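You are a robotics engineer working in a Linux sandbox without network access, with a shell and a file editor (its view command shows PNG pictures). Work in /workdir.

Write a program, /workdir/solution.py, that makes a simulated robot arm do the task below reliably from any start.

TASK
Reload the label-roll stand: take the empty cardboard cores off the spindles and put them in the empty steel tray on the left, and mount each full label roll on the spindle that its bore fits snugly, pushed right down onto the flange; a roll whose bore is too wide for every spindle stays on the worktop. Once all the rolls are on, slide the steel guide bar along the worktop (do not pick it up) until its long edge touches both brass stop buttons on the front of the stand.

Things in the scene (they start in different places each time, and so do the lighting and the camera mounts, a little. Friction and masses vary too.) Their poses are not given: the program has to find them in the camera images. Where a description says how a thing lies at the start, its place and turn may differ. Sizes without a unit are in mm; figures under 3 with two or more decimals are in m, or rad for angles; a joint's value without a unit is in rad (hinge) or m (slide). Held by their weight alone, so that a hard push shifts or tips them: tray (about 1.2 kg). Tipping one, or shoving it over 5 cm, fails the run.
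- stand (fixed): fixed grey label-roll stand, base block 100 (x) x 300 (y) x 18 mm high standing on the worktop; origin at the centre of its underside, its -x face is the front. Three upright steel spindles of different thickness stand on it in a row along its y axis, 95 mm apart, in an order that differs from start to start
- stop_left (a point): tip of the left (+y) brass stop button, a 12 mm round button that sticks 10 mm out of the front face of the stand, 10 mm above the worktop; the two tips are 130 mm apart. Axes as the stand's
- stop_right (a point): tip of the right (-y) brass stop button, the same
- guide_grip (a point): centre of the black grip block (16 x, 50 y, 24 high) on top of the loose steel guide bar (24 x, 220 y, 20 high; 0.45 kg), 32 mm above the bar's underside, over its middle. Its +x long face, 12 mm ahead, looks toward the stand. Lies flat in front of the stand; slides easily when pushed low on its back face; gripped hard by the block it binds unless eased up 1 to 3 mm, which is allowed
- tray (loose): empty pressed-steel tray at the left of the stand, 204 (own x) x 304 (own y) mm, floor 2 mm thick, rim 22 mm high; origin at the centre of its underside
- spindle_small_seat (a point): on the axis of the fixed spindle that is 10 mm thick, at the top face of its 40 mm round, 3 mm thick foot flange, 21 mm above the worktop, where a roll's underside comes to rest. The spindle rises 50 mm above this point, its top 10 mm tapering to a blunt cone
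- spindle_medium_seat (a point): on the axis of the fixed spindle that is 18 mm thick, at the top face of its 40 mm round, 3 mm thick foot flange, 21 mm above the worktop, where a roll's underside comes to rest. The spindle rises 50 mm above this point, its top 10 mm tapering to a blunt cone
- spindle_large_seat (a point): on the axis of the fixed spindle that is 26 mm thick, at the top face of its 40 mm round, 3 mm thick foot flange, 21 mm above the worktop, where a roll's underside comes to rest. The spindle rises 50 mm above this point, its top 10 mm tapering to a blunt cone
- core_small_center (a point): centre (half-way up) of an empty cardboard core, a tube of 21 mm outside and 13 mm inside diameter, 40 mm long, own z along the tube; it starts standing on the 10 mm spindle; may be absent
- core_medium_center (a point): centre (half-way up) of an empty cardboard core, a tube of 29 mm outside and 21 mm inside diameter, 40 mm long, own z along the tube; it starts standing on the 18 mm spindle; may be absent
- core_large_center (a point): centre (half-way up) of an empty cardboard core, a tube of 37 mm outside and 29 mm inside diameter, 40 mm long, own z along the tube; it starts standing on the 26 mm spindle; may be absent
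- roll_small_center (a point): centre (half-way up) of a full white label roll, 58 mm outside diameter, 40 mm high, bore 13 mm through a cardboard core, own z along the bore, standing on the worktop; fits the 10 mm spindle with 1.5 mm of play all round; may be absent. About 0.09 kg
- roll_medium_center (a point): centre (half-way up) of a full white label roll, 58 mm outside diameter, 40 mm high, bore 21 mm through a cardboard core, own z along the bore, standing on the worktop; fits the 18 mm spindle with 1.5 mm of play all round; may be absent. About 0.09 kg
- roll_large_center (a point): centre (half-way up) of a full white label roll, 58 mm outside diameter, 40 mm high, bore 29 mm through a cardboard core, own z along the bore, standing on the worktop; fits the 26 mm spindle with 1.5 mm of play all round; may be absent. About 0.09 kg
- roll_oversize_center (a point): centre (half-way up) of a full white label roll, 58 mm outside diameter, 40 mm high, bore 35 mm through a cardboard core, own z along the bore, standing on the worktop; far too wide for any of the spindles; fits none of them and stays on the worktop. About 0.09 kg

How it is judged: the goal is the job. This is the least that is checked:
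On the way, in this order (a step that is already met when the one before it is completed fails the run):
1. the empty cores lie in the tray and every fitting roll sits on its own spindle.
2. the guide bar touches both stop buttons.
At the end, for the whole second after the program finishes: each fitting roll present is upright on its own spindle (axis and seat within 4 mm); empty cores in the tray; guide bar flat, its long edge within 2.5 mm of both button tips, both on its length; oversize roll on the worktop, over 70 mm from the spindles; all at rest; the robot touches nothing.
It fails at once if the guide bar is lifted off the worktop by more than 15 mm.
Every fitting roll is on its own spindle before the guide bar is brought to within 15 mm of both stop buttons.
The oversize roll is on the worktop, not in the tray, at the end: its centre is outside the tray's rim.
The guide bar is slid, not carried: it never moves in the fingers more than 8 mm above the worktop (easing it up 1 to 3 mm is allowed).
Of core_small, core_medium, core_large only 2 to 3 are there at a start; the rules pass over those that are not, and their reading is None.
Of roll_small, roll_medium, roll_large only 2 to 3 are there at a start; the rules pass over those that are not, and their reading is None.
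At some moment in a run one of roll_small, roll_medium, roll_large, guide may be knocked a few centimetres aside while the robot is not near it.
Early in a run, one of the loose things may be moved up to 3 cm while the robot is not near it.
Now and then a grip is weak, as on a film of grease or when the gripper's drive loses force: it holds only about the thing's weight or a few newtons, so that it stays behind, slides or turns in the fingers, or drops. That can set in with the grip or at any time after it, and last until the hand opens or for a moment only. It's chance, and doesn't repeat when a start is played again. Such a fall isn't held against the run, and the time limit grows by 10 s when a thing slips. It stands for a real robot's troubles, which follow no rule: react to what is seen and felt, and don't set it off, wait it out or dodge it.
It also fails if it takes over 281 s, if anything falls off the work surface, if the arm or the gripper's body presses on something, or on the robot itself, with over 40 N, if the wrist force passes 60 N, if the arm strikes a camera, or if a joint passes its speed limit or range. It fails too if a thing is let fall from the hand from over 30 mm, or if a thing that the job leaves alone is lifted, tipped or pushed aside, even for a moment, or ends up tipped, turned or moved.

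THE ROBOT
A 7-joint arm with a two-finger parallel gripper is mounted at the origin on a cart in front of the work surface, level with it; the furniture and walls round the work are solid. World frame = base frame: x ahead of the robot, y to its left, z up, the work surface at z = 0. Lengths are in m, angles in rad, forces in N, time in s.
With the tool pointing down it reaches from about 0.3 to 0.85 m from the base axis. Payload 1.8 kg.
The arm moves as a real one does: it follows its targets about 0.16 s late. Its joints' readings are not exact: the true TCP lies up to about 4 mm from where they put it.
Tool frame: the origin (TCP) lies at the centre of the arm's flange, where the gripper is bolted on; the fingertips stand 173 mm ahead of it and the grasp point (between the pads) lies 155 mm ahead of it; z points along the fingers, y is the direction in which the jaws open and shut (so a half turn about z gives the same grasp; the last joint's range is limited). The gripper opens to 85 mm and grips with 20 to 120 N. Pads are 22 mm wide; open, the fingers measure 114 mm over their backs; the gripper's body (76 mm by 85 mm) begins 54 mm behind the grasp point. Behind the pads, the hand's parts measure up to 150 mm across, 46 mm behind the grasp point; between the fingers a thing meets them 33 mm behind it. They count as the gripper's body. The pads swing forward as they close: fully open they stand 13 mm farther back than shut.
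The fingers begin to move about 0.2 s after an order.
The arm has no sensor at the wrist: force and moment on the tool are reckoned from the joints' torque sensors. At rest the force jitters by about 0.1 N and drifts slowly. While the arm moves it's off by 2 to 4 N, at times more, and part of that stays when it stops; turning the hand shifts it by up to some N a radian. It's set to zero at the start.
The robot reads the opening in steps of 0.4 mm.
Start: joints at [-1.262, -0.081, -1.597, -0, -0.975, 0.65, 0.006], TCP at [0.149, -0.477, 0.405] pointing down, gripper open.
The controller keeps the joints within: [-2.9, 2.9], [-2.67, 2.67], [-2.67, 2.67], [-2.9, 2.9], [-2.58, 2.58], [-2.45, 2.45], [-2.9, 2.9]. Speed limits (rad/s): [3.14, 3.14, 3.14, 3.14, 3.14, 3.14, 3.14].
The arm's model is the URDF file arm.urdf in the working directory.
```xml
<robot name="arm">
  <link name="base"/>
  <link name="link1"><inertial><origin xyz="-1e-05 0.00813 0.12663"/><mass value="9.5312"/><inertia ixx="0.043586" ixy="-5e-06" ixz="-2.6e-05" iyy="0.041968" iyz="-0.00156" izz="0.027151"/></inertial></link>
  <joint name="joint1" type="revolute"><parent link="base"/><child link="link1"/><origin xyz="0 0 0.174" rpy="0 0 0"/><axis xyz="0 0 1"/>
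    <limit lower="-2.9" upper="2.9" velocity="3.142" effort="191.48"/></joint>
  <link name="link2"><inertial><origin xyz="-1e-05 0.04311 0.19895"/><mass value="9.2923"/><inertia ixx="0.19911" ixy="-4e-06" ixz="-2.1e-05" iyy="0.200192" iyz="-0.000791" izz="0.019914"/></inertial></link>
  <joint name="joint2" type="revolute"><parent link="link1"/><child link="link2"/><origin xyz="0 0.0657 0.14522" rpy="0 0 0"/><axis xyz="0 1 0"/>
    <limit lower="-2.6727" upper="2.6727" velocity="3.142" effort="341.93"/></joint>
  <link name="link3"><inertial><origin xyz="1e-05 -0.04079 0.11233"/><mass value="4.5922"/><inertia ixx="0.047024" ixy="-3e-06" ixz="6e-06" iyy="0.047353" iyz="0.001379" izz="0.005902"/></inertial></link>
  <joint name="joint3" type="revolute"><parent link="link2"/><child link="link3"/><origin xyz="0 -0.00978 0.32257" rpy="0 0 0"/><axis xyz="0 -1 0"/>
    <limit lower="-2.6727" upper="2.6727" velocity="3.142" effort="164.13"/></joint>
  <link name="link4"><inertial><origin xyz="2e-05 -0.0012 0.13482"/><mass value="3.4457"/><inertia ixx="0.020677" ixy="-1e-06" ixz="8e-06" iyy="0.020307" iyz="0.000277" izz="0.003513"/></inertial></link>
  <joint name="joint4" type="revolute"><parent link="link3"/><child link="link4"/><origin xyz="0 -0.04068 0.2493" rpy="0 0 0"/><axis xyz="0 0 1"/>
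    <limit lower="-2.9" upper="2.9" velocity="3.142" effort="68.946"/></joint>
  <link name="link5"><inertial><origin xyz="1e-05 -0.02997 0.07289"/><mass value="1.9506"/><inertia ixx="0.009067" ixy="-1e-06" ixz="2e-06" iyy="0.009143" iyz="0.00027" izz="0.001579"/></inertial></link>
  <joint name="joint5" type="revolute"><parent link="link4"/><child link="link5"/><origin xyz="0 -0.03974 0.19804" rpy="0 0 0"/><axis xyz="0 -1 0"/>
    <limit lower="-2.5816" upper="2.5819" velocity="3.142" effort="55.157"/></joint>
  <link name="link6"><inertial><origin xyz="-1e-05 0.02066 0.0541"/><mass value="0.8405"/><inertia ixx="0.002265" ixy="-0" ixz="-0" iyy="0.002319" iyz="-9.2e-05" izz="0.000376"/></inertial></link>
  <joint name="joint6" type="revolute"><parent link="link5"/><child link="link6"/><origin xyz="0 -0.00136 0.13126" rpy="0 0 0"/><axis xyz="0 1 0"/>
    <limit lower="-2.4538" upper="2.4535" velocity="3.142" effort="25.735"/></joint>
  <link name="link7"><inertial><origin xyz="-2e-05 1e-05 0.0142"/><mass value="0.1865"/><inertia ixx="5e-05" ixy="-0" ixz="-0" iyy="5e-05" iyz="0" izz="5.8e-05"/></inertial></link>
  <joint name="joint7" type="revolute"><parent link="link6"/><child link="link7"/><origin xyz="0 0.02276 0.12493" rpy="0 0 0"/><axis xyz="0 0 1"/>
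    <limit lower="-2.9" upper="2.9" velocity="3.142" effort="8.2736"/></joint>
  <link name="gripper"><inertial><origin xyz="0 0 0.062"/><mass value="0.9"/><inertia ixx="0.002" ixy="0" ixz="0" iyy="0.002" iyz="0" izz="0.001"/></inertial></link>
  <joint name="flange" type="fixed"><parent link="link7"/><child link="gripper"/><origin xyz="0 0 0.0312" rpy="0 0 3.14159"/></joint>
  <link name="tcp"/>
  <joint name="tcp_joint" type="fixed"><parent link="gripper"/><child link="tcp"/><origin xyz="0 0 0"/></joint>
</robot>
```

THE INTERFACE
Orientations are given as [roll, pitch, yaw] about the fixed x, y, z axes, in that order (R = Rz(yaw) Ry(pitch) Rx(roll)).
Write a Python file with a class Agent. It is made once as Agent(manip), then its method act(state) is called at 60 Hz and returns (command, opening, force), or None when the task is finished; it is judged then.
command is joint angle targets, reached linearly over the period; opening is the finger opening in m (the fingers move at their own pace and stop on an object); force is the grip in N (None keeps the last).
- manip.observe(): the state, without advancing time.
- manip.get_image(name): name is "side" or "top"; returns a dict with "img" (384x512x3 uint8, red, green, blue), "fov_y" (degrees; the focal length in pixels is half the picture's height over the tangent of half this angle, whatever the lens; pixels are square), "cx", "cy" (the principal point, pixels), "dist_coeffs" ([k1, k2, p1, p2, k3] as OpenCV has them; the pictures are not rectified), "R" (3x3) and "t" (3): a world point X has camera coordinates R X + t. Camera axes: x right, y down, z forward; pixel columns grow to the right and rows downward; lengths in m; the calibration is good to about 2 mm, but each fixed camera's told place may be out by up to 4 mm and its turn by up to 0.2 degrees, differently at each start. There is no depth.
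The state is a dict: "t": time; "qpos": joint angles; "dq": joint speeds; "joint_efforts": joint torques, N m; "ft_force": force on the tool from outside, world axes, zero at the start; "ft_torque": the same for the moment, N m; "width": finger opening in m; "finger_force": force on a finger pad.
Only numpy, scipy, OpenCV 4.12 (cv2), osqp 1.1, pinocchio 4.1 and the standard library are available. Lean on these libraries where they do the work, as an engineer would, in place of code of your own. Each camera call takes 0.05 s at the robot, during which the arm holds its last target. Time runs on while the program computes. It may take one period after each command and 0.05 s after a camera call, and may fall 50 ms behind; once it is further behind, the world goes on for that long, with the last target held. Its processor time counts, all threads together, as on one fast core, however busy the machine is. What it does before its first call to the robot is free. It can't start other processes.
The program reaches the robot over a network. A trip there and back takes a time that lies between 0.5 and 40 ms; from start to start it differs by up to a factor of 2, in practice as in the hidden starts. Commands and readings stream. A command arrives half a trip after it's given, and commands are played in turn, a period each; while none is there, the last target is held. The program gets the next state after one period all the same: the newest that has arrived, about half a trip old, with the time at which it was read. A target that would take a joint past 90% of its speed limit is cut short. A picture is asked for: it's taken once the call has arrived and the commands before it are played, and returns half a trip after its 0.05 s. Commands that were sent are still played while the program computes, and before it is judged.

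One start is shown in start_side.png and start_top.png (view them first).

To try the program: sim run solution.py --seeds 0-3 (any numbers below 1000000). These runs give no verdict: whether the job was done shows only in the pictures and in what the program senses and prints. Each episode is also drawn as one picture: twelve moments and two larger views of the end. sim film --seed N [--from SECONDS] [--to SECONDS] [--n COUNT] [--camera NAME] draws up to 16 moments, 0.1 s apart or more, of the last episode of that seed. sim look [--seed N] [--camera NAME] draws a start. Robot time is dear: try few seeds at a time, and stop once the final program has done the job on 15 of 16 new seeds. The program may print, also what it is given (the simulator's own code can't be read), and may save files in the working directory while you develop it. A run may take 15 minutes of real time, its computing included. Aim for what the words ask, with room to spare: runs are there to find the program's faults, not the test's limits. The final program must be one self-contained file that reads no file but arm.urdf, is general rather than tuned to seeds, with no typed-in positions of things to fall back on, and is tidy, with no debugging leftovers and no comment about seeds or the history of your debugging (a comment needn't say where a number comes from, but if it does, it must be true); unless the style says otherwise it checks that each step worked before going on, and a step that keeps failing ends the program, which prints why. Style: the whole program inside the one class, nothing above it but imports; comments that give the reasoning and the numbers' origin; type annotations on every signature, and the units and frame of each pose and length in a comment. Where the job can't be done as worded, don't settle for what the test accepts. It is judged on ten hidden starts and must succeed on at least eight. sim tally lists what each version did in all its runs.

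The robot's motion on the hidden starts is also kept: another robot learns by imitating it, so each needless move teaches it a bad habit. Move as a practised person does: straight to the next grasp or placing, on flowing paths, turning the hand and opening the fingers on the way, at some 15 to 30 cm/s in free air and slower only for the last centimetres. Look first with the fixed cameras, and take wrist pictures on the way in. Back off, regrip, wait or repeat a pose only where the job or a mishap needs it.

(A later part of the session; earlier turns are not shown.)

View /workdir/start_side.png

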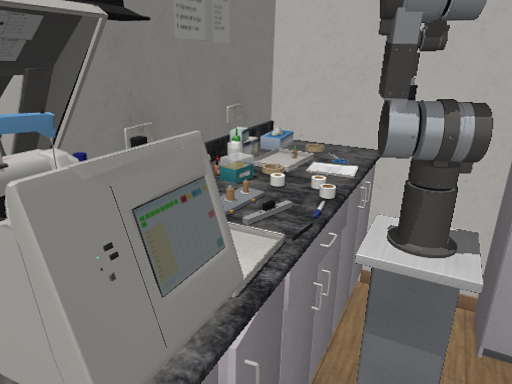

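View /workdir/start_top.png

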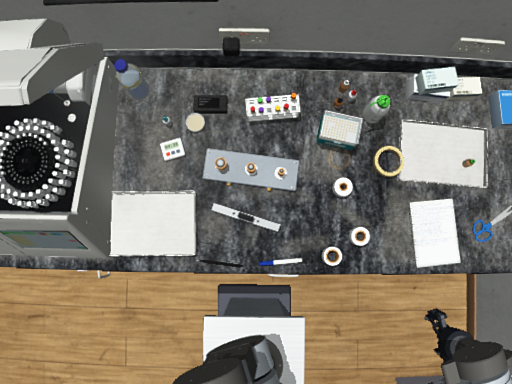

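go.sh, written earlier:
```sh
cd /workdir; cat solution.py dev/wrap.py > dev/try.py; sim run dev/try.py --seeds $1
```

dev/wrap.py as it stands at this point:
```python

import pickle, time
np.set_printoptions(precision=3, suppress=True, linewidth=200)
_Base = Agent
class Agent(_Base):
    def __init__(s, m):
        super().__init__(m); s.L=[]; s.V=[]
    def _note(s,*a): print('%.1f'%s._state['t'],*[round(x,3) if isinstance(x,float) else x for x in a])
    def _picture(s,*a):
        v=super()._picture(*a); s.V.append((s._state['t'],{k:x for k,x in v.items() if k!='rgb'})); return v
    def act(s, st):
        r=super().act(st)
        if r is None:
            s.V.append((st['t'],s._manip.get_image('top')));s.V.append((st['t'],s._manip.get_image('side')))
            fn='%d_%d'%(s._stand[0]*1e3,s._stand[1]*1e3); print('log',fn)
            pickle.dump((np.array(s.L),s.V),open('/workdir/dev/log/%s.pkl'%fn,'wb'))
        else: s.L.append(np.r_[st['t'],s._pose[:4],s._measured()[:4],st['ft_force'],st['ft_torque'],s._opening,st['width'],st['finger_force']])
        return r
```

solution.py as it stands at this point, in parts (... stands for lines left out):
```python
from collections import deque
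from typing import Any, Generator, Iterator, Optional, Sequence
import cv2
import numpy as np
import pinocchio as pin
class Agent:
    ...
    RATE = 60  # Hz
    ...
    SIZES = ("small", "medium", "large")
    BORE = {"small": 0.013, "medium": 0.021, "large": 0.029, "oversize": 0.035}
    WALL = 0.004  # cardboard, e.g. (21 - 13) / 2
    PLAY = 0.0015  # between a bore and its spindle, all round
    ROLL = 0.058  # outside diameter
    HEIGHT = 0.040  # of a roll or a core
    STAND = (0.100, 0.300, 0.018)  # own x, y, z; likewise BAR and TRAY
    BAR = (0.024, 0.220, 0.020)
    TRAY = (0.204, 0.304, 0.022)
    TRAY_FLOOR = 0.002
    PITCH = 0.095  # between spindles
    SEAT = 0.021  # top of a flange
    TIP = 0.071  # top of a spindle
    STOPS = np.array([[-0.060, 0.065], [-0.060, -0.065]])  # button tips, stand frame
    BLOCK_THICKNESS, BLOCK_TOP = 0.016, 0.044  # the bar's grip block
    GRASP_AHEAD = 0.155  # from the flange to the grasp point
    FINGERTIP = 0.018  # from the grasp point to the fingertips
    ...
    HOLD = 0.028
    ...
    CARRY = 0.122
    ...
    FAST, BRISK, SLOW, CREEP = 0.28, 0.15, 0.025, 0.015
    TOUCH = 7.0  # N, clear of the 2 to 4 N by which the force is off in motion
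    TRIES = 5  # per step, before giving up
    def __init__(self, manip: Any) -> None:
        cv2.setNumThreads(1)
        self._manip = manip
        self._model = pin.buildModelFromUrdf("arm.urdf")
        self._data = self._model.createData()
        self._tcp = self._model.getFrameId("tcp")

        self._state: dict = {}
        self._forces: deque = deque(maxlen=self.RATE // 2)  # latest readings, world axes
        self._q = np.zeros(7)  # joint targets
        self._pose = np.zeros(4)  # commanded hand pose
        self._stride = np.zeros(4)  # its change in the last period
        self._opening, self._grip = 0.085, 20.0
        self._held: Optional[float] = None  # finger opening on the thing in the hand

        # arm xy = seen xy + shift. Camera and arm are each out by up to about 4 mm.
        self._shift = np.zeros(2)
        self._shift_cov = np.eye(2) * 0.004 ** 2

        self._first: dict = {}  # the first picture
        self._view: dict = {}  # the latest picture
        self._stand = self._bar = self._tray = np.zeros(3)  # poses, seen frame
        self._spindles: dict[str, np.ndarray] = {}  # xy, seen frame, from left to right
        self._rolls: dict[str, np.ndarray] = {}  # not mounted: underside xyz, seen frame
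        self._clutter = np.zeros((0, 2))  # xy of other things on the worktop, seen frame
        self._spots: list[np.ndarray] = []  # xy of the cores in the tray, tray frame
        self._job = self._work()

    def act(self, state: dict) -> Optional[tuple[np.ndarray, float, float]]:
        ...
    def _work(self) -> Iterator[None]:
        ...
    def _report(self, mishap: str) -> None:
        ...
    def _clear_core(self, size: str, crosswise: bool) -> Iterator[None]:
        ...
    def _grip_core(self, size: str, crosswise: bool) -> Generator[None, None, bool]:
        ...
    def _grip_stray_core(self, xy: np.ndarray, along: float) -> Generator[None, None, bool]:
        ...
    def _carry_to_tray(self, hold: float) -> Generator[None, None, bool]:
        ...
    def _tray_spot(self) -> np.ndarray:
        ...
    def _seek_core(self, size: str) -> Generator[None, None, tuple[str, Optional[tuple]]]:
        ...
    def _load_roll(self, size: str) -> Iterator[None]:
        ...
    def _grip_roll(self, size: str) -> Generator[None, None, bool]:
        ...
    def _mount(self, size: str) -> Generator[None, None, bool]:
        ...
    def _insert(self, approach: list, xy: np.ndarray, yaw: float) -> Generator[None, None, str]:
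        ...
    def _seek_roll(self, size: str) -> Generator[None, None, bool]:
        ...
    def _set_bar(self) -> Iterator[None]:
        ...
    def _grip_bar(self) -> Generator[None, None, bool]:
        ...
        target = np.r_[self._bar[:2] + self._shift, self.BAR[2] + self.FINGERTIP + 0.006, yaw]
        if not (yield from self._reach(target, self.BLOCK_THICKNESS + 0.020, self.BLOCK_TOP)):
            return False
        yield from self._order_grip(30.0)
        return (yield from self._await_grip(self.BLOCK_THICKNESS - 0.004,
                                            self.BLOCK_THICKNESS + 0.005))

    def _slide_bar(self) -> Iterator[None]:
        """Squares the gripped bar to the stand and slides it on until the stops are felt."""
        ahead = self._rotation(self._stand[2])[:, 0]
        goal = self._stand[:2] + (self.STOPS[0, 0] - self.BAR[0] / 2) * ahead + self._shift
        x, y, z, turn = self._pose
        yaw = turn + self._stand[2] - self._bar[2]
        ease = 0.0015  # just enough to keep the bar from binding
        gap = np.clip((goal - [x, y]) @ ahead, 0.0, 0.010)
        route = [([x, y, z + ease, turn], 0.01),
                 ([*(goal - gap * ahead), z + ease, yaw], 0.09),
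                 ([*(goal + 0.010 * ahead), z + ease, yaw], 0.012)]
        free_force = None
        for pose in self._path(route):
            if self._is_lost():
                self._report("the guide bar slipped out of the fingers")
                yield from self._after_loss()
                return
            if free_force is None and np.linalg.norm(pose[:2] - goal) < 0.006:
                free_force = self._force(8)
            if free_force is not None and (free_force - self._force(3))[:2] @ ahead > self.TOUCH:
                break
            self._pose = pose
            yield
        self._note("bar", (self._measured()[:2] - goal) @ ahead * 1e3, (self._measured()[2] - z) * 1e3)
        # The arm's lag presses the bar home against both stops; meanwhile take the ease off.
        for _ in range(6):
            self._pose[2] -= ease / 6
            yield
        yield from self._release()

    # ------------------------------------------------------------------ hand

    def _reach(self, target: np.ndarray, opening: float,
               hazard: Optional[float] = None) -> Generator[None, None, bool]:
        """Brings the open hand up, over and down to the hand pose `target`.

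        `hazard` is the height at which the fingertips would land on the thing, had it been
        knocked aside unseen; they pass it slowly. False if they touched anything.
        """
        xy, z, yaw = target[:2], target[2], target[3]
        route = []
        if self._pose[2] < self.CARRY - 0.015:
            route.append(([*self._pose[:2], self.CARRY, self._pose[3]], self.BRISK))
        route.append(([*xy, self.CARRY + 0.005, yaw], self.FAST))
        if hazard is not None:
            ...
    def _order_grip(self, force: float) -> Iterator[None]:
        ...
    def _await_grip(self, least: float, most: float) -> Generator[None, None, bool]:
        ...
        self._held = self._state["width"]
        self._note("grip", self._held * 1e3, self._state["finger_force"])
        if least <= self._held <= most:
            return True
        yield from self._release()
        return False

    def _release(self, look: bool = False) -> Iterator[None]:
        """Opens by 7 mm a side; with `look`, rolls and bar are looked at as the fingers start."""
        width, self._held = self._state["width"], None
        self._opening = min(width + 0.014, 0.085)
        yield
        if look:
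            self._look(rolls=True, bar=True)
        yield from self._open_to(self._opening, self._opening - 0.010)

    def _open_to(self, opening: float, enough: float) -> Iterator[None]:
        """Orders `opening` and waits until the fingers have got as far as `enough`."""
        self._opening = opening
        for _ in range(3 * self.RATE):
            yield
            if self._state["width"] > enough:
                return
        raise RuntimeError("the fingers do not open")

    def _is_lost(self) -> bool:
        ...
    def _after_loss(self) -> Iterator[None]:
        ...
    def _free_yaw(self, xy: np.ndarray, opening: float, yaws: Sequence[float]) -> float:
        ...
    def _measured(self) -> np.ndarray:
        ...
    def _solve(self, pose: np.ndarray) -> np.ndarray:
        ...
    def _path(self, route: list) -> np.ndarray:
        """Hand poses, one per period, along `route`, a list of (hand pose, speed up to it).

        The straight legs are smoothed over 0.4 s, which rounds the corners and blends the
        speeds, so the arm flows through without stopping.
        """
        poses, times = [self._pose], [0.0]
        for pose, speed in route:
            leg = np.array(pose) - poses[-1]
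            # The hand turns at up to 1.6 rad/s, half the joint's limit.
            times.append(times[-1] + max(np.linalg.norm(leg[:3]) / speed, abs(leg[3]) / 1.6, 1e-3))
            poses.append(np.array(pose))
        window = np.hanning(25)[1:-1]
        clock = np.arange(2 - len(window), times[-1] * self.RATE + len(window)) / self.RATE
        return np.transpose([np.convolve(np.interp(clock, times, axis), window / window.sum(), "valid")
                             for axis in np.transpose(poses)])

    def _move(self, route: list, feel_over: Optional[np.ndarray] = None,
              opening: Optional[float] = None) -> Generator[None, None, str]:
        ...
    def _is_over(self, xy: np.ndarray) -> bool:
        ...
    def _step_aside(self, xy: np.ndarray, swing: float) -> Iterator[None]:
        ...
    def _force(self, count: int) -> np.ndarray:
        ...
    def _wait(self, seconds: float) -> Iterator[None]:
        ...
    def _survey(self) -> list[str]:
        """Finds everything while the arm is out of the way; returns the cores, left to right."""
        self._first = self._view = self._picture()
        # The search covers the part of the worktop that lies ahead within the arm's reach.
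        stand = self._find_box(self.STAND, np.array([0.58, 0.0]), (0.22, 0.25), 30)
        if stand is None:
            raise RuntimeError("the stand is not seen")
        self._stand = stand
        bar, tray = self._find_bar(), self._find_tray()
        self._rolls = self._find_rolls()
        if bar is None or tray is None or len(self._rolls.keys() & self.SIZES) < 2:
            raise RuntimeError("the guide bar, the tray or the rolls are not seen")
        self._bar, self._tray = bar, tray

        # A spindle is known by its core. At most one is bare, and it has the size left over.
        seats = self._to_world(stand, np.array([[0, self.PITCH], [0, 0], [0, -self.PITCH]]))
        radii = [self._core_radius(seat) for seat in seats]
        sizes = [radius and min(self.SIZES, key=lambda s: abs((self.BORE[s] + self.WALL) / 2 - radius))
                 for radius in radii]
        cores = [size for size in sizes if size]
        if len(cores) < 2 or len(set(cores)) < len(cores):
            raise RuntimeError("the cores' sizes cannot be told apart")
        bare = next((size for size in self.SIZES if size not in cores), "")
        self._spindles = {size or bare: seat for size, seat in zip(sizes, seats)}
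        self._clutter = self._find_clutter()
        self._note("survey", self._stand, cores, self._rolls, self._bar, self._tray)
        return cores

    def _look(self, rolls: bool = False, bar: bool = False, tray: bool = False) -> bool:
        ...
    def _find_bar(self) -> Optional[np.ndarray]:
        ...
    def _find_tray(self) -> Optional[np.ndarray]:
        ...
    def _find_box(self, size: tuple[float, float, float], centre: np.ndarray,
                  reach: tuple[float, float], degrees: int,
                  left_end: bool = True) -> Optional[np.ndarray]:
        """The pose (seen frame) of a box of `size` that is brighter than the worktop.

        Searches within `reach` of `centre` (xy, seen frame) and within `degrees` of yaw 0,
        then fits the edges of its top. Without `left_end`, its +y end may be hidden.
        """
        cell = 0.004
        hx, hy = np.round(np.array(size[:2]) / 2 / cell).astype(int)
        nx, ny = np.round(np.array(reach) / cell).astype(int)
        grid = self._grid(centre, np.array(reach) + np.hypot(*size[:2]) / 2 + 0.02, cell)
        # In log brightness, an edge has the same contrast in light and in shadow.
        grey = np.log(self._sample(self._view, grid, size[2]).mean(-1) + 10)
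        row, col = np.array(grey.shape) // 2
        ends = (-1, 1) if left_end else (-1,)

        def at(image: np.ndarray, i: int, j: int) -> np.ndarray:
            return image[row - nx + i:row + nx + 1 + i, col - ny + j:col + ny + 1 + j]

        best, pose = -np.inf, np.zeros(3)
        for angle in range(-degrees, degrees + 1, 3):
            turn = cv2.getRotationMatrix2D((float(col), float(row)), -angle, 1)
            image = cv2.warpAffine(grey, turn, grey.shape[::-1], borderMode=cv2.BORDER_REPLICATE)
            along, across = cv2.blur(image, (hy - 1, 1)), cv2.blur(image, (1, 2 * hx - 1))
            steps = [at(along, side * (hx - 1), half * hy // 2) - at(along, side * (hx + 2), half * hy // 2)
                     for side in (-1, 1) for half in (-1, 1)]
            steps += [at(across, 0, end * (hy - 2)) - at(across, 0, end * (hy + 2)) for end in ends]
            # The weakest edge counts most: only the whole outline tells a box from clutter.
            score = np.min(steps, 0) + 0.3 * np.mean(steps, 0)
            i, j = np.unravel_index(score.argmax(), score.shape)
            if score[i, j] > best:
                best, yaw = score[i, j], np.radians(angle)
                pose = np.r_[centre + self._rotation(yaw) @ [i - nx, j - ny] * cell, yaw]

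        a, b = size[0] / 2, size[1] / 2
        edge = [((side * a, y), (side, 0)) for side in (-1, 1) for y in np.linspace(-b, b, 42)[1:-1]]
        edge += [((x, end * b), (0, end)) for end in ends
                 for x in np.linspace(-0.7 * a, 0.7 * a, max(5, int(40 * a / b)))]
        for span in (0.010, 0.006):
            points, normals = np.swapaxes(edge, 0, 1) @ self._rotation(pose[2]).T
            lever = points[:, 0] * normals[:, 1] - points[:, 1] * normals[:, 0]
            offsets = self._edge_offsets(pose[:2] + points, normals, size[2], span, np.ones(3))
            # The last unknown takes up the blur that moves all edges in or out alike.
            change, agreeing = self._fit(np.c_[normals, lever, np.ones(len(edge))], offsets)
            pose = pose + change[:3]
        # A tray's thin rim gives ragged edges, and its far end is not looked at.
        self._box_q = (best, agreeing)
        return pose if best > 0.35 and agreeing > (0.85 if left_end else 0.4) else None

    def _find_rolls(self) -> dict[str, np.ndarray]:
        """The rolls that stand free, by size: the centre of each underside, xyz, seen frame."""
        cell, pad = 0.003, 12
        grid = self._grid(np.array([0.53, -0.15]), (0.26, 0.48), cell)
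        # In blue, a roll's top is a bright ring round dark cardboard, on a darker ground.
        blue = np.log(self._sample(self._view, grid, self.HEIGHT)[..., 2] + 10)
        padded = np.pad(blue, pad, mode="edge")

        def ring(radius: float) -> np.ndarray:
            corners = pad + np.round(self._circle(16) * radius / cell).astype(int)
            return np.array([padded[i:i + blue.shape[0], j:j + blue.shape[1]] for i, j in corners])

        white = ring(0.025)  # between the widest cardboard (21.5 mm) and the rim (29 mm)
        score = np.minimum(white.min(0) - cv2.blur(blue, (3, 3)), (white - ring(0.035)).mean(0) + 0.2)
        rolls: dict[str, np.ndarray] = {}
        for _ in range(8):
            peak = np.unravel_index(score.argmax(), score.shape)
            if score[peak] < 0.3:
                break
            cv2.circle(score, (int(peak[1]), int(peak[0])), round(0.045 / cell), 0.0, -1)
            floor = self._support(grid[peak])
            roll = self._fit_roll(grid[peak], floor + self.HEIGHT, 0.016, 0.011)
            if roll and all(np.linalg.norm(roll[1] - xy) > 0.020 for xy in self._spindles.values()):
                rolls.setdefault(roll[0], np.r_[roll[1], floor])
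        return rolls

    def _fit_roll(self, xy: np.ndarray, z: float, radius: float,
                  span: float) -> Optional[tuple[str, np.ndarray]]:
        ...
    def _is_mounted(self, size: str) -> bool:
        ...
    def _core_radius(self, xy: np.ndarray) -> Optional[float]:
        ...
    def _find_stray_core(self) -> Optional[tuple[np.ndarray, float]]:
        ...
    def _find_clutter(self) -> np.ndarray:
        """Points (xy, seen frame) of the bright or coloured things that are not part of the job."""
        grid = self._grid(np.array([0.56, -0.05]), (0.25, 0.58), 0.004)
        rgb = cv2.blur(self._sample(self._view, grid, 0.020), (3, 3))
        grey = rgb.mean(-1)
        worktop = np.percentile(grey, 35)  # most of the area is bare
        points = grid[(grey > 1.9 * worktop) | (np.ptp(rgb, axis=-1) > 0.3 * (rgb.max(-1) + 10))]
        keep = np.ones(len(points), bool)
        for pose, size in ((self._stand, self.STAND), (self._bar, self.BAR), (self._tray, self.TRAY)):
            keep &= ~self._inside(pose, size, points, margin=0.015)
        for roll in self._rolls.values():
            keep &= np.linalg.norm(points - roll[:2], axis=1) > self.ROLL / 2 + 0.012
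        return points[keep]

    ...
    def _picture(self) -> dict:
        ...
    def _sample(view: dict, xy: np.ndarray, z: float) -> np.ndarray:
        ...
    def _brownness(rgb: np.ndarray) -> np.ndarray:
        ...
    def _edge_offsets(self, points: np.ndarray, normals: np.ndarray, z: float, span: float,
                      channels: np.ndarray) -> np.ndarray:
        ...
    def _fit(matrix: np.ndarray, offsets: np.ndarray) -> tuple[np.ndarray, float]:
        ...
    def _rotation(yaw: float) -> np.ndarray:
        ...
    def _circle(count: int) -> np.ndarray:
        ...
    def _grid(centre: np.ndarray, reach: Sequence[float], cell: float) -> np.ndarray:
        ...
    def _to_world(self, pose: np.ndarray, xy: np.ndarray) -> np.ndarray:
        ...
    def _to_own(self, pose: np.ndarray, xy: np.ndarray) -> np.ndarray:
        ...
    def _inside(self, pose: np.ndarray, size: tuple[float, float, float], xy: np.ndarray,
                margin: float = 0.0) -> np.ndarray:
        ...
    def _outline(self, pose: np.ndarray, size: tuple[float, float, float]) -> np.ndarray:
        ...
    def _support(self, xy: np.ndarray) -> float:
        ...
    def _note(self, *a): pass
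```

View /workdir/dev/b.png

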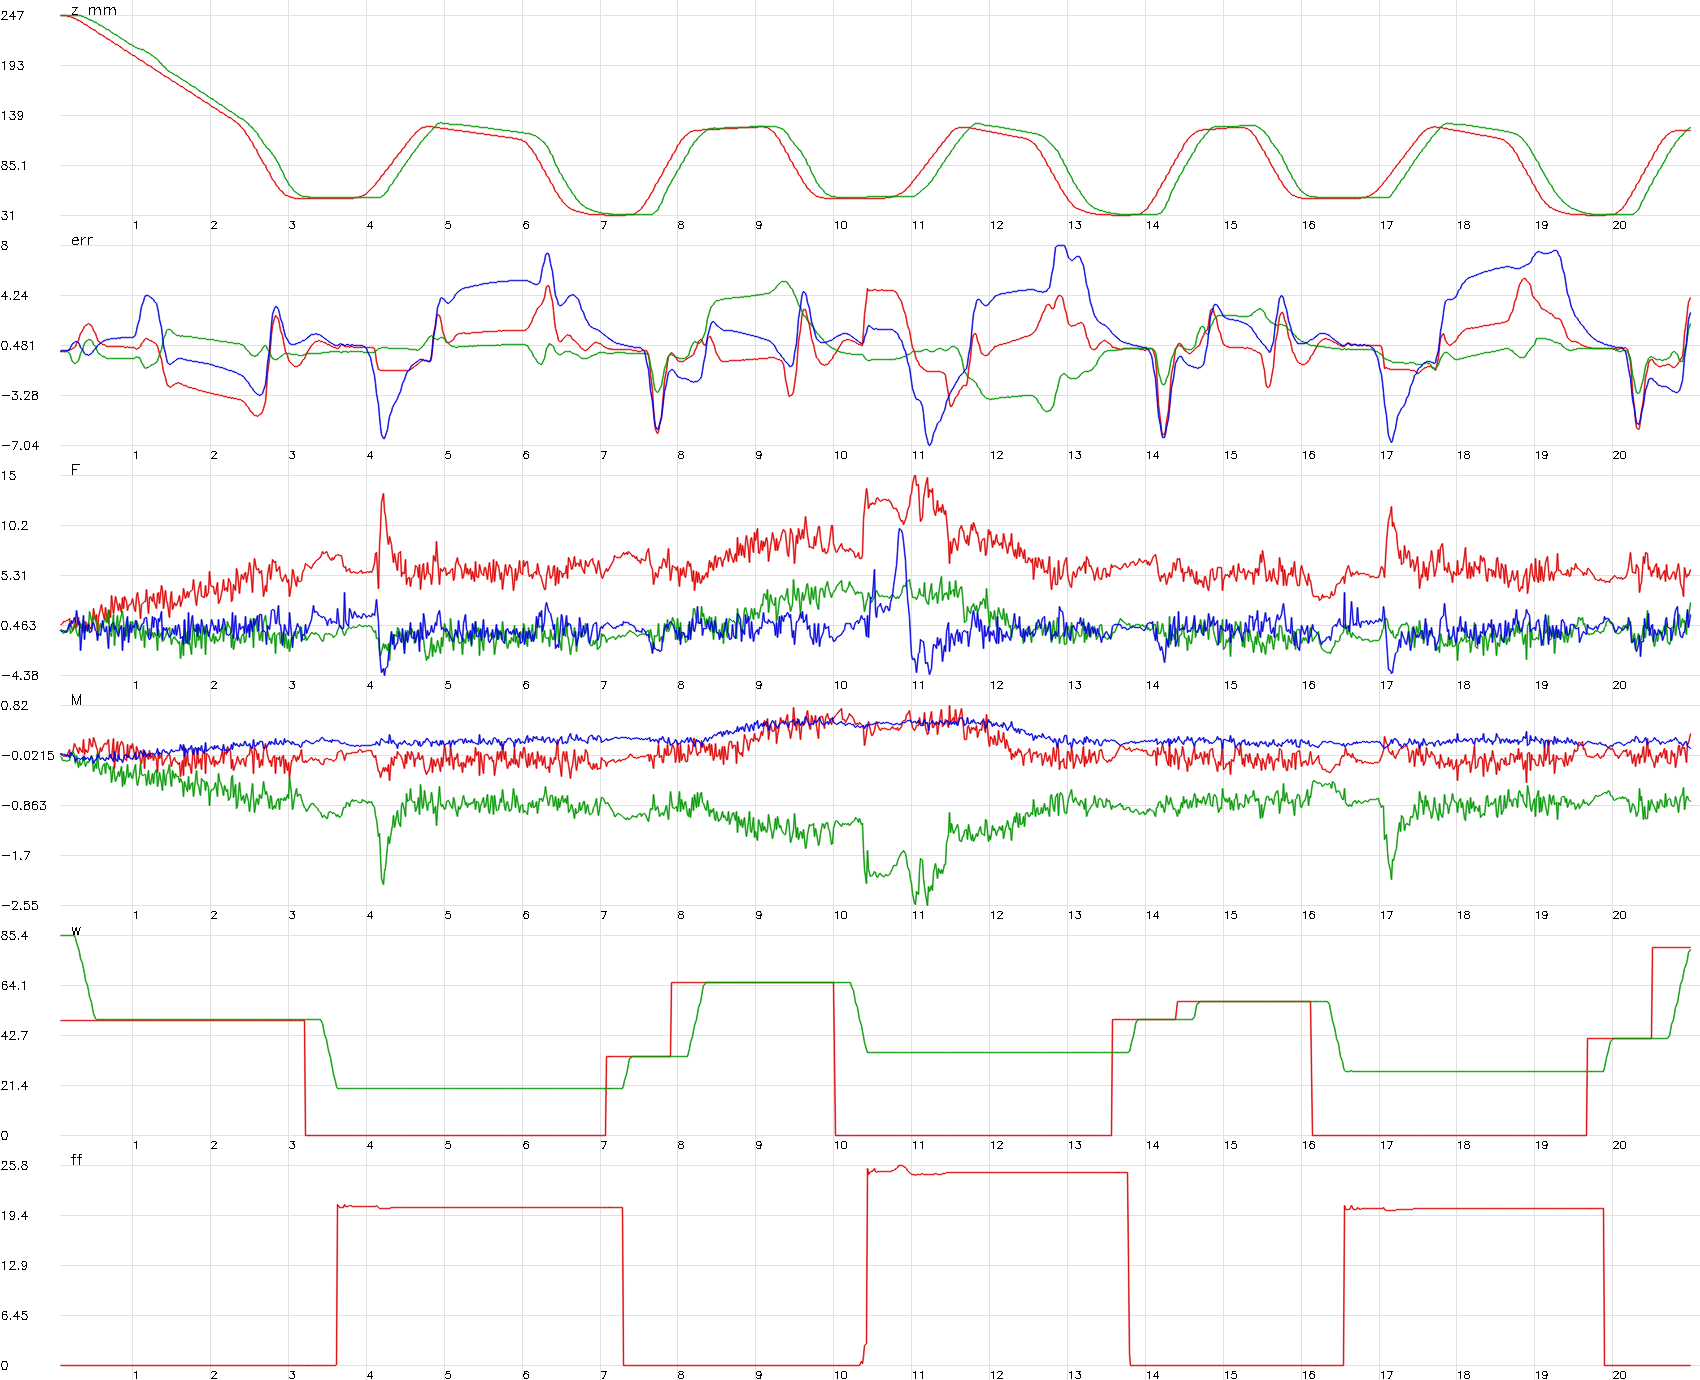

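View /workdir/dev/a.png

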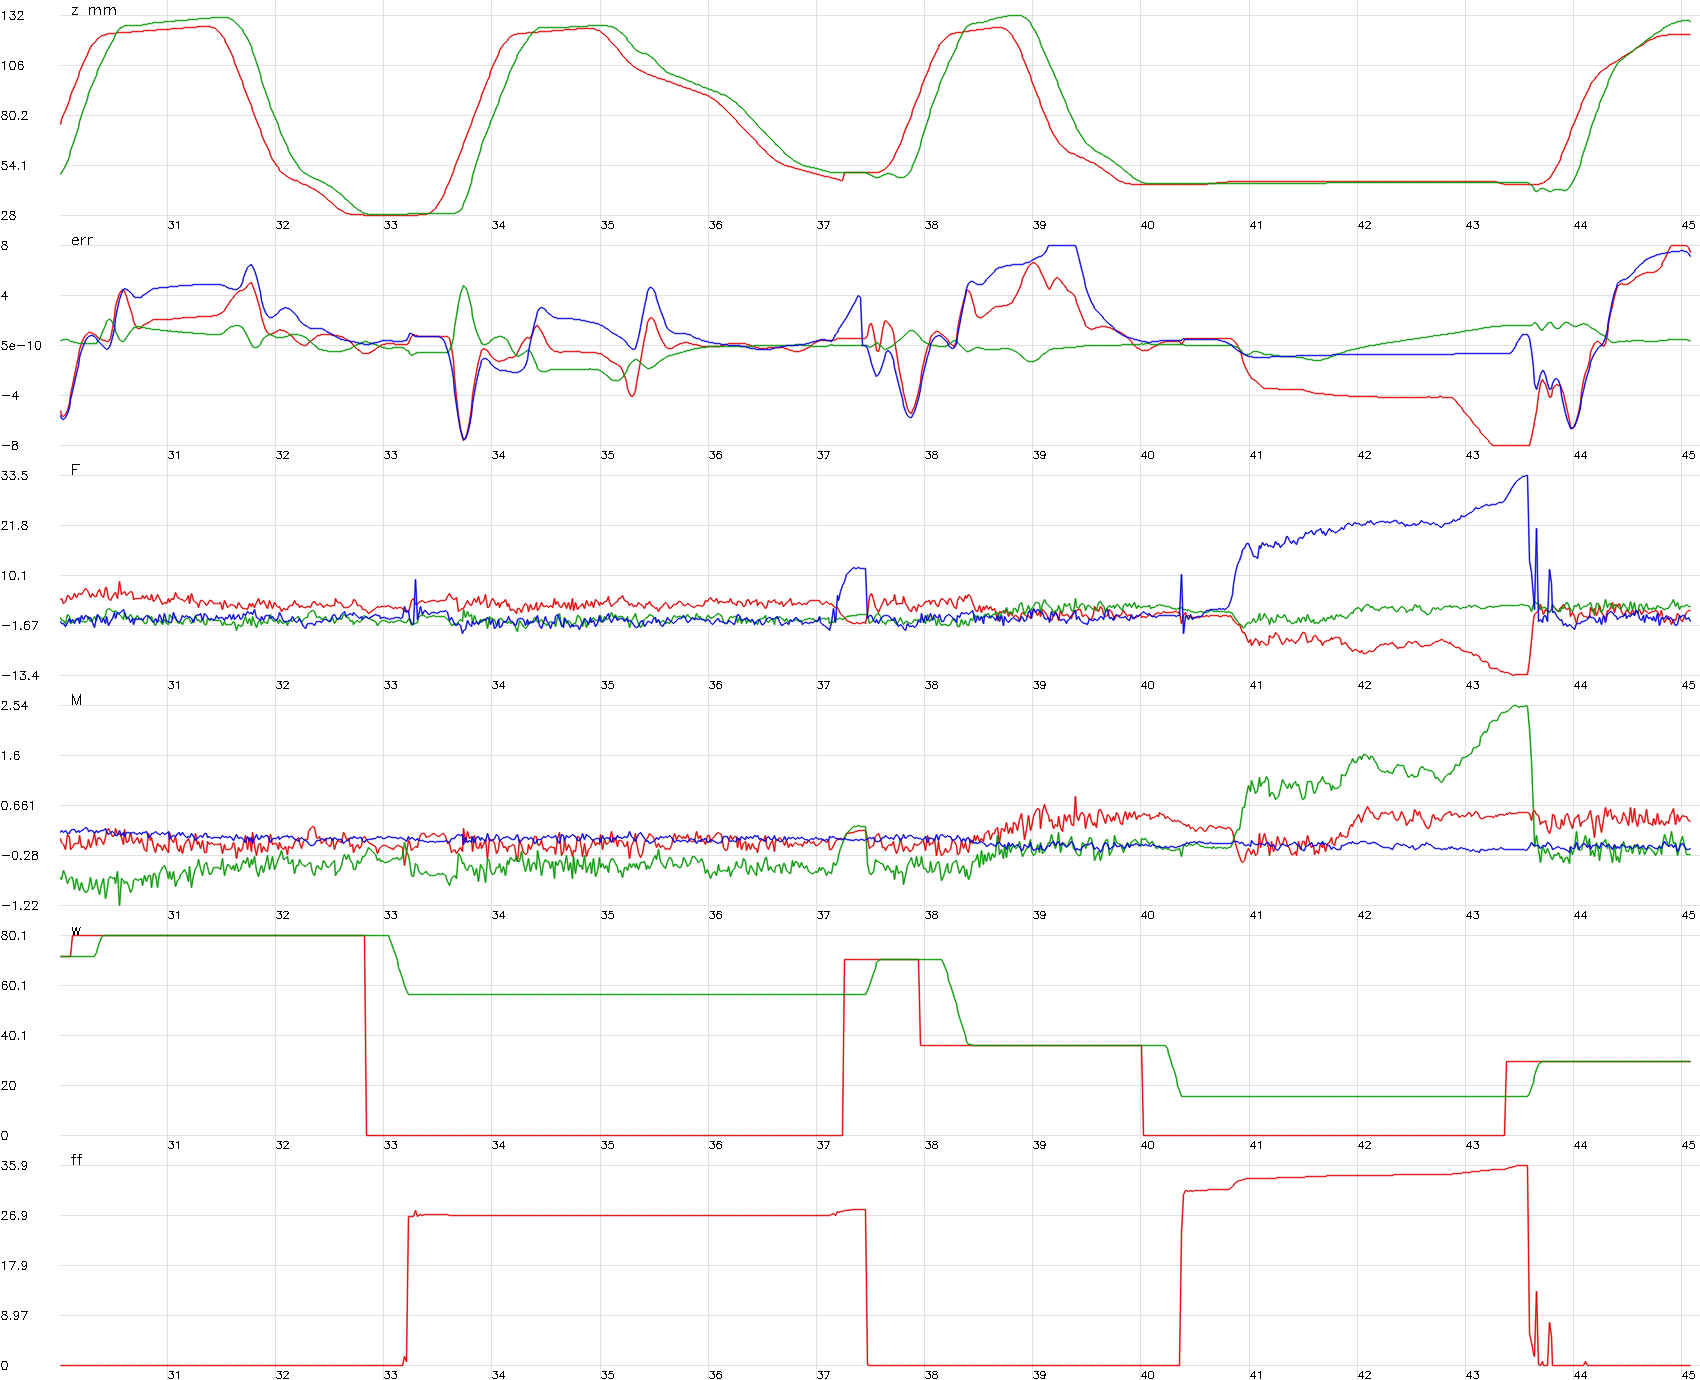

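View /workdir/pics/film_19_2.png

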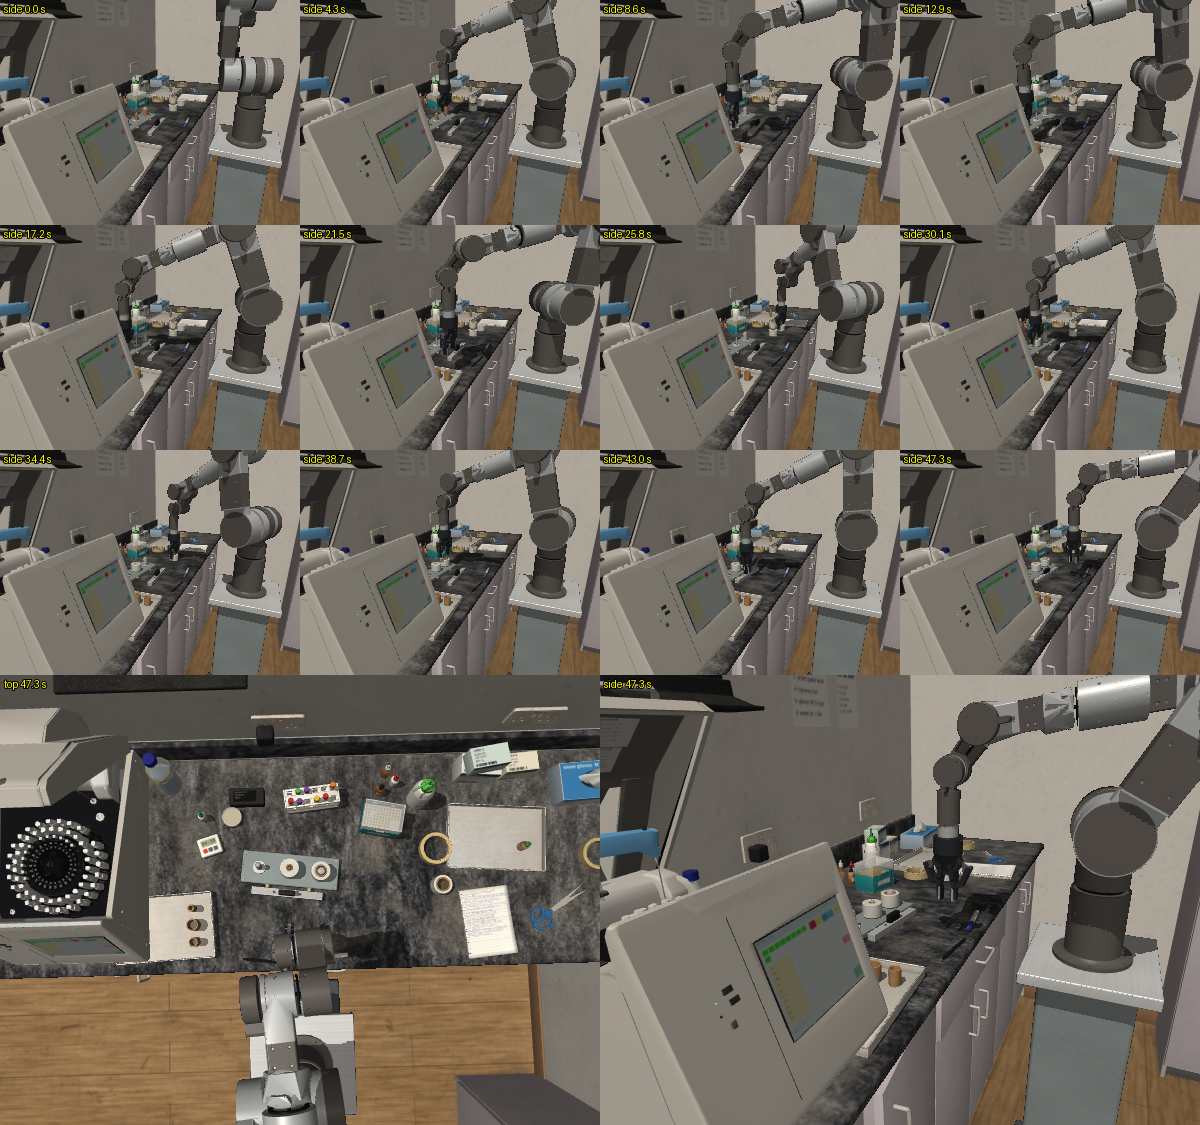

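```bash
cd /workdir; cat > dev/ed.py <<'E'
s=open('/workdir/solution.py').read()
def rep(a,b,n=1):
    global s
    assert s.count(a)>=1,a
    if n: assert s.count(a)==n,(a,s.count(a))
    s=s.replace(a,b)
def cut(a,b,new):
    global s
    i=s.index(a);j=s.index(b,i); s=s[:i]+new+s[j:]
def save(): open('/workdir/solution.py','w').write(s)
E
cd dev; python3 - <<'E'
from ed import *
cut("    def _slide_bar(","    # ------------------------------------------------------------------ hand",'''    def _slide_bar(self) -> Iterator[None]:
        """Squares the gripped bar to the stand and slides it on until the stops are felt."""
        ahead = self._rotation(self._stand[2])[:, 0]
        goal = self._stand[:2] + (self.STOPS[0, 0] - self.BAR[0] / 2) * ahead + self._shift
        x, y, z, turn = self._pose
        yaw = turn + self._stand[2] - self._bar[2]
        gap = np.clip((goal - [x, y]) @ ahead, 0.0, 0.008)
        route = [([x, y, z + 0.002, turn], 0.01),  # eased up, or it binds
                 ([*(goal - gap * ahead), z + 0.002, yaw], 0.09),
                 ([*(goal + 0.015 * ahead), z + 0.002, yaw], self.CREEP)]
        resting_z, resting_force = self._measured()[2], self._force(4)
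        ease, free_force = 0.0, None
        for pose in self._path(route):
            if self._is_lost():
                self._report("the guide bar slipped out of the fingers")
                yield from self._after_loss()
                return
            if free_force is None and np.linalg.norm(pose[:2] - goal) < 0.005:
                free_force = self._force(8)
            if free_force is not None and (free_force - self._force(3))[:2] @ ahead > self.TOUCH:
                break
            # Joint friction makes the hand bear down as it reaches out. Ease it by up to 3 mm
            # more while that is felt, and take that back if the bar rises by over 1.5 mm.
            bearing = max((self._force(3) - resting_force)[2], 0.0)
            excess = max(self._measured()[2] - resting_z - 0.0015, 0.0)
            ease = np.clip(ease + (0.0006 * bearing - 4.0 * excess) / self.RATE, -0.002, 0.003)
            self._pose = pose + [0, 0, ease, 0]
            yield
        # The arm's lag presses the bar home against both stops. Then take the strain off, so
        # that the hand does not spring on when it opens. It swings some 6 mm as it starts to
        # rise, hence the wide opening.
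        yield from self._wait(0.15)
        self._note("bar", (self._measured()[:2] - goal) @ ahead * 1e3, (self._measured()[2] - resting_z) * 1e3, ease*1e3)
        relaxed = np.r_[self._measured()[:2] + 0.002 * ahead, z + 0.001, yaw]
        for pose in np.linspace(self._pose, relaxed, 10):
            self._pose = pose
            yield
        yield from self._release(room=0.011)

''')
cut("    def _release(","    def _open_to",'''    def _release(self, room: float = 0.007, look: bool = False) -> Iterator[None]:
        """Opens by `room` a side; with `look`, rolls and bar are looked at meanwhile."""
        width, self._held = self._state["width"], None
        self._opening = min(width + 2 * room, 0.085)
        yield
        if look:
            self._look(rolls=True, bar=True)
        yield from self._open_to(self._opening, min(width + 0.001, 0.083))

''')
rep('''            if roll and all(np.linalg.norm(roll[1] - xy) > 0.020 for xy in self._spindles.values()):
''','''            if roll and all(np.linalg.norm(roll[1] - xy) > 0.020 for xy in self._spindles.values()):
''')
rep('''        rolls: dict[str, np.ndarray] = {}
        for _ in range(8):''','''        # An empty core on the tray's bright floor looks just the same.
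        score[self._inside(self._tray, self.TRAY, grid)] = 0
        rolls: dict[str, np.ndarray] = {}
        for _ in range(8):''')
cut("        bar, tray = self._find_bar()","        # A spindle is known",'''        bar, tray = self._find_bar(), self._find_tray()
        if bar is None or tray is None:
            raise RuntimeError("the guide bar or the tray is not seen")
        self._bar, self._tray = bar, tray

''')
rep('''        self._clutter = self._find_clutter()
''','''
        self._rolls = self._find_rolls()
        if len(self._rolls.keys() & self.SIZES) < 2:
            raise RuntimeError("fewer than two fitting rolls are seen")
        self._clutter = self._find_clutter()
''')
rep("        points = grid[(grey > 1.9 * worktop) | (np.ptp(rgb, axis=-1) > 0.3 * (rgb.max(-1) + 10))]\n",
'''        coloured = np.ptp(rgb, axis=-1) > 0.3 * (rgb.max(-1) + 10)
        stain = (self._brownness(rgb) > 0.1) & (grey < 1.5 * worktop)
        points = grid[(grey > 1.9 * worktop) | (coloured & ~stain)]
''')
rep("np.arange(2 - len(window), times[-1] * self.RATE + len(window))","np.arange(4 - len(window), times[-1] * self.RATE + len(window))")
rep("        self._box_q = (best, agreeing)\n","")
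save()
E
sed -i 's/def _note(s,\*a): print/def _note(s,*a):\n        if a[0] not in ("look","grip"): print/' wrap.py
sh go.sh 6-11 | cut -c1-200
```

```text
seed 6: ran (47.23 s)
  peaks (forces smoothed over 0.04 s; joint_speed as a share of its limit): {'wrist_N': 12.06, 'joint_speed': 0.63}
  printed:
    0.0 survey [ 0.641 -0.013 -0.036] ['medium', 'small', 'large'] {'small': array([ 0.505, -0.36 ,  0.   ]), 'oversize': array([ 0.483, -0.197,  0.   ]), 'medium': array([ 0.403, -0.455,  0.   ])} [0
    3.7 core large pull 0.444 drawn -0.008 w -1.846 [0.005 0.142]
    10.6 core small pull 0.844 drawn -0.459 w -1.344 [0.803 0.114]
    16.8 core medium pull -1.165 drawn 0.168 w -1.406 [0.803 0.105]
    30.3 seat medium touch 0.722 [0. 0.] -0.836
    38.4 seat small touch 0.938 [-0.  0.] -0.123
    44.0 bar -0.045 1.467 0.137
    45.8 gaps [-0.208 -0.284] [ 62.939 -67.061]
    45.8 mounted medium ('medium', array([-0.233, -0.629]))
    45.8 mounted small ('small', array([ 0.347, -2.096]))
    Done at 45.8 s.
    log 640_-12
seed 7: ran (47.93 s)
  peaks (forces smoothed over 0.04 s; joint_speed as a share of its limit): {'wrist_N': 11.41, 'joint_speed': 0.62}
  printed:
    0.0 survey [ 0.68  -0.002 -0.079] ['small', 'large'] {'medium': array([ 0.598, -0.319,  0.   ]), 'small': array([ 0.431, -0.222,  0.   ]), 'oversize': array([ 0.488, -0.397,  0.   ]), 'large': arr
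    3.9 core large pull -0.363 drawn 0.026 w -1.846 [-0.005 -0.069]
    10.4 core small pull 0.435 drawn -0.514 w -1.344 [ 1.071 -0.154]
    22.1 seat small touch 1.629 [0. 0.] 0.096
    30.4 seat medium touch 0.68 [0. 0.] -0.079
    38.9 seat large touch 1.406 [ 0. -0.] -0.079
    44.7 bar -0.642 0.639 1.887
    46.5 gaps [-0.129  0.04 ] [ 64.484 -65.515]
    46.5 mounted small ('small', array([ 0.486, -0.516]))
    46.5 mounted medium ('medium', array([-1.358, -1.392]))
    46.5 mounted large ('large', array([ 0.346, -0.344]))
    Done at 46.5 s.
    log 680_-1
seed 8: ran (48.53 s)
  peaks (forces smoothed over 0.04 s; joint_speed as a share of its limit): {'wrist_N': 12.71, 'joint_speed': 0.65}
  printed:
    0.0 survey [0.648 0.025 0.086] ['medium', 'small', 'large'] {'medium': array([ 0.565, -0.187,  0.   ]), 'large': array([ 0.533, -0.347,  0.   ]), 'oversize': array([ 0.4  , -0.301,  0.   ])} [0.50
    3.9 core large pull -0.183 drawn -0.018 w -1.846 [ 0.009 -0.108]
    5.3 s: the large core slipped out of the fingers.
    6.8 core large pull -1.72 drawn -0.137 w -1.846 [ 0.051 -0.59 ]
    13.4 core small pull 0.12 drawn -0.772 w -1.344 [ 1.856 -0.435]
    19.3 core medium pull 2.729 drawn 0.451 w -1.784 [1.802 0.204]
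    30.9 seat medium touch 0.782 [-0.  0.] 0.086
    39.4 seat large touch 0.642 [ 0. -0.] 0.086
    45.3 bar 1.159 -0.051 -0.0
    47.1 gaps [ 0.082 -0.15 ] [ 59.391 -70.609]
    47.1 mounted medium ('medium', array([ 0.838, -1.263]))
    47.1 mounted large ('large', array([ 0.61 , -1.098]))
    Done at 47.1 s.
    log 648_24
seed 9: ran (55.08 s)
  peaks (forces smoothed over 0.04 s; joint_speed as a share of its limit): {'wrist_N': 13.21, 'joint_speed': 0.63}
  printed:
    0.0 survey [ 0.653 -0.015  0.082] ['large', 'medium', 'small'] {'large': array([ 0.342, -0.257,  0.   ]), 'medium': array([ 0.472, -0.323,  0.   ]), 'small': array([ 0.608, -0.284,  0.   ]), 'over
    3.8 core small pull -0.326 drawn -0.043 w -1.344 [ 0.018 -0.221]
    10.9 core medium pull 5.522 drawn 2.381 w -1.406 [-3.701 -0.527]
    17.3 core large pull 0.242 drawn 0.026 w -1.846 [-3.707 -0.451]
    29.7 seat large touch 1.646 [0. 0.] 0.082
    38.1 seat medium touch 1.042 [0. 0.] -0.442
    45.4 seat small touch 0.713 [-0.  0.] 0.082
    51.8 bar 0.529 0.784 -0.223
    53.6 gaps [-0.338 -0.036] [ 65.18 -64.82]
    53.6 mounted large ('large', array([ 0.895, -0.068]))
    53.6 mounted medium ('medium', array([ 1.233, -0.499]))
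    53.6 mounted small ('small', array([0.927, 0.082]))
    Done at 53.6 s.
    log 653_-15
seed 10: ran (48.68 s)
  peaks (forces smoothed over 0.04 s; joint_speed as a share of its limit): {'wrist_N': 12.75, 'joint_speed': 0.64}
  printed:
    0.0 survey [ 0.632 -0.022 -0.107] ['medium', 'small'] {'small': array([ 0.551, -0.344,  0.   ]), 'large': array([ 0.407, -0.321,  0.   ]), 'oversize': array([ 0.632, -0.283,  0.   ]), 'medium': ar
    3.9 core small pull -0.804 drawn 0.097 w -1.344 [-0.006 -0.057]
    10.3 core medium pull -1.223 drawn -0.471 w -1.406 [ 1.558 -0.225]
    23.3 seat medium touch 1.145 [-0.001 -0.001] -0.368
    31.7 seat small touch 0.683 [-0.028 -0.002] -0.107
    39.7 seat large touch 1.173 [-0.003 -0.002] -0.107
    45.4 bar 0.634 0.525 0.576
    47.2 gaps [-0.387 -0.195] [ 65.183 -64.817]
    47.2 mounted medium ('medium', array([ 1.066, -0.246]))
    47.2 mounted small ('small', array([1.037, 0.309]))
    47.2 mounted large ('large', array([0.746, 0.678]))
    Done at 47.2 s.
    log 631_-22
seed 11: ran (44.98 s, 0.05 s of it while the program computed)
  peaks (forces smoothed over 0.04 s; joint_speed as a share of its limit): {'wrist_N': 19.06, 'joint_speed': 0.65}
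  printed:
    0.0 survey [ 0.636 -0.036 -0.142] ['small', 'large', 'medium'] {'oversize': array([ 0.375, -0.234,  0.   ]), 'medium': array([ 0.518, -0.253,  0.   ]), 'small': array([ 0.45 , -0.404,  0.   ])} [ 
    3.7 core medium pull 1.024 drawn 0.033 w -1.784 [0.064 0.445]
    10.3 core large pull -6.928 drawn -5.081 w -1.846 [ 6.328 -0.451]
    16.3 core small pull 1.279 drawn 0.119 w -1.344 [ 6.382 -0.074]
    29.1 seat small touch 0.91 [-0.001 -0.002] -0.142
    36.5 seat medium touch 0.767 [-0.  0.] -0.142
    41.7 bar 1.061 0.243 2.402
    43.5 gaps [ 0.093 -0.059] [ 64.143 -65.856]
    43.5 mounted small ('small', array([ 0.684, -1.524]))
    43.5 mounted medium ('medium', array([ 0.6  , -1.092]))
    Done at 43.5 s.
    log 636_-35
seed 6 drawn, picture: /workdir/pics/film_25_6.png
seed 7 drawn, picture: /workdir/pics/film_25_7.png
seed 8 drawn, picture: /workdir/pics/film_25_8.png
seed 9 drawn, picture: /workdir/pics/film_25_9.png
seed 10 drawn, picture: /workdir/pics/film_25_10.png
seed 11 drawn, picture: /workdir/pics/film_25_11.png
6 run
```

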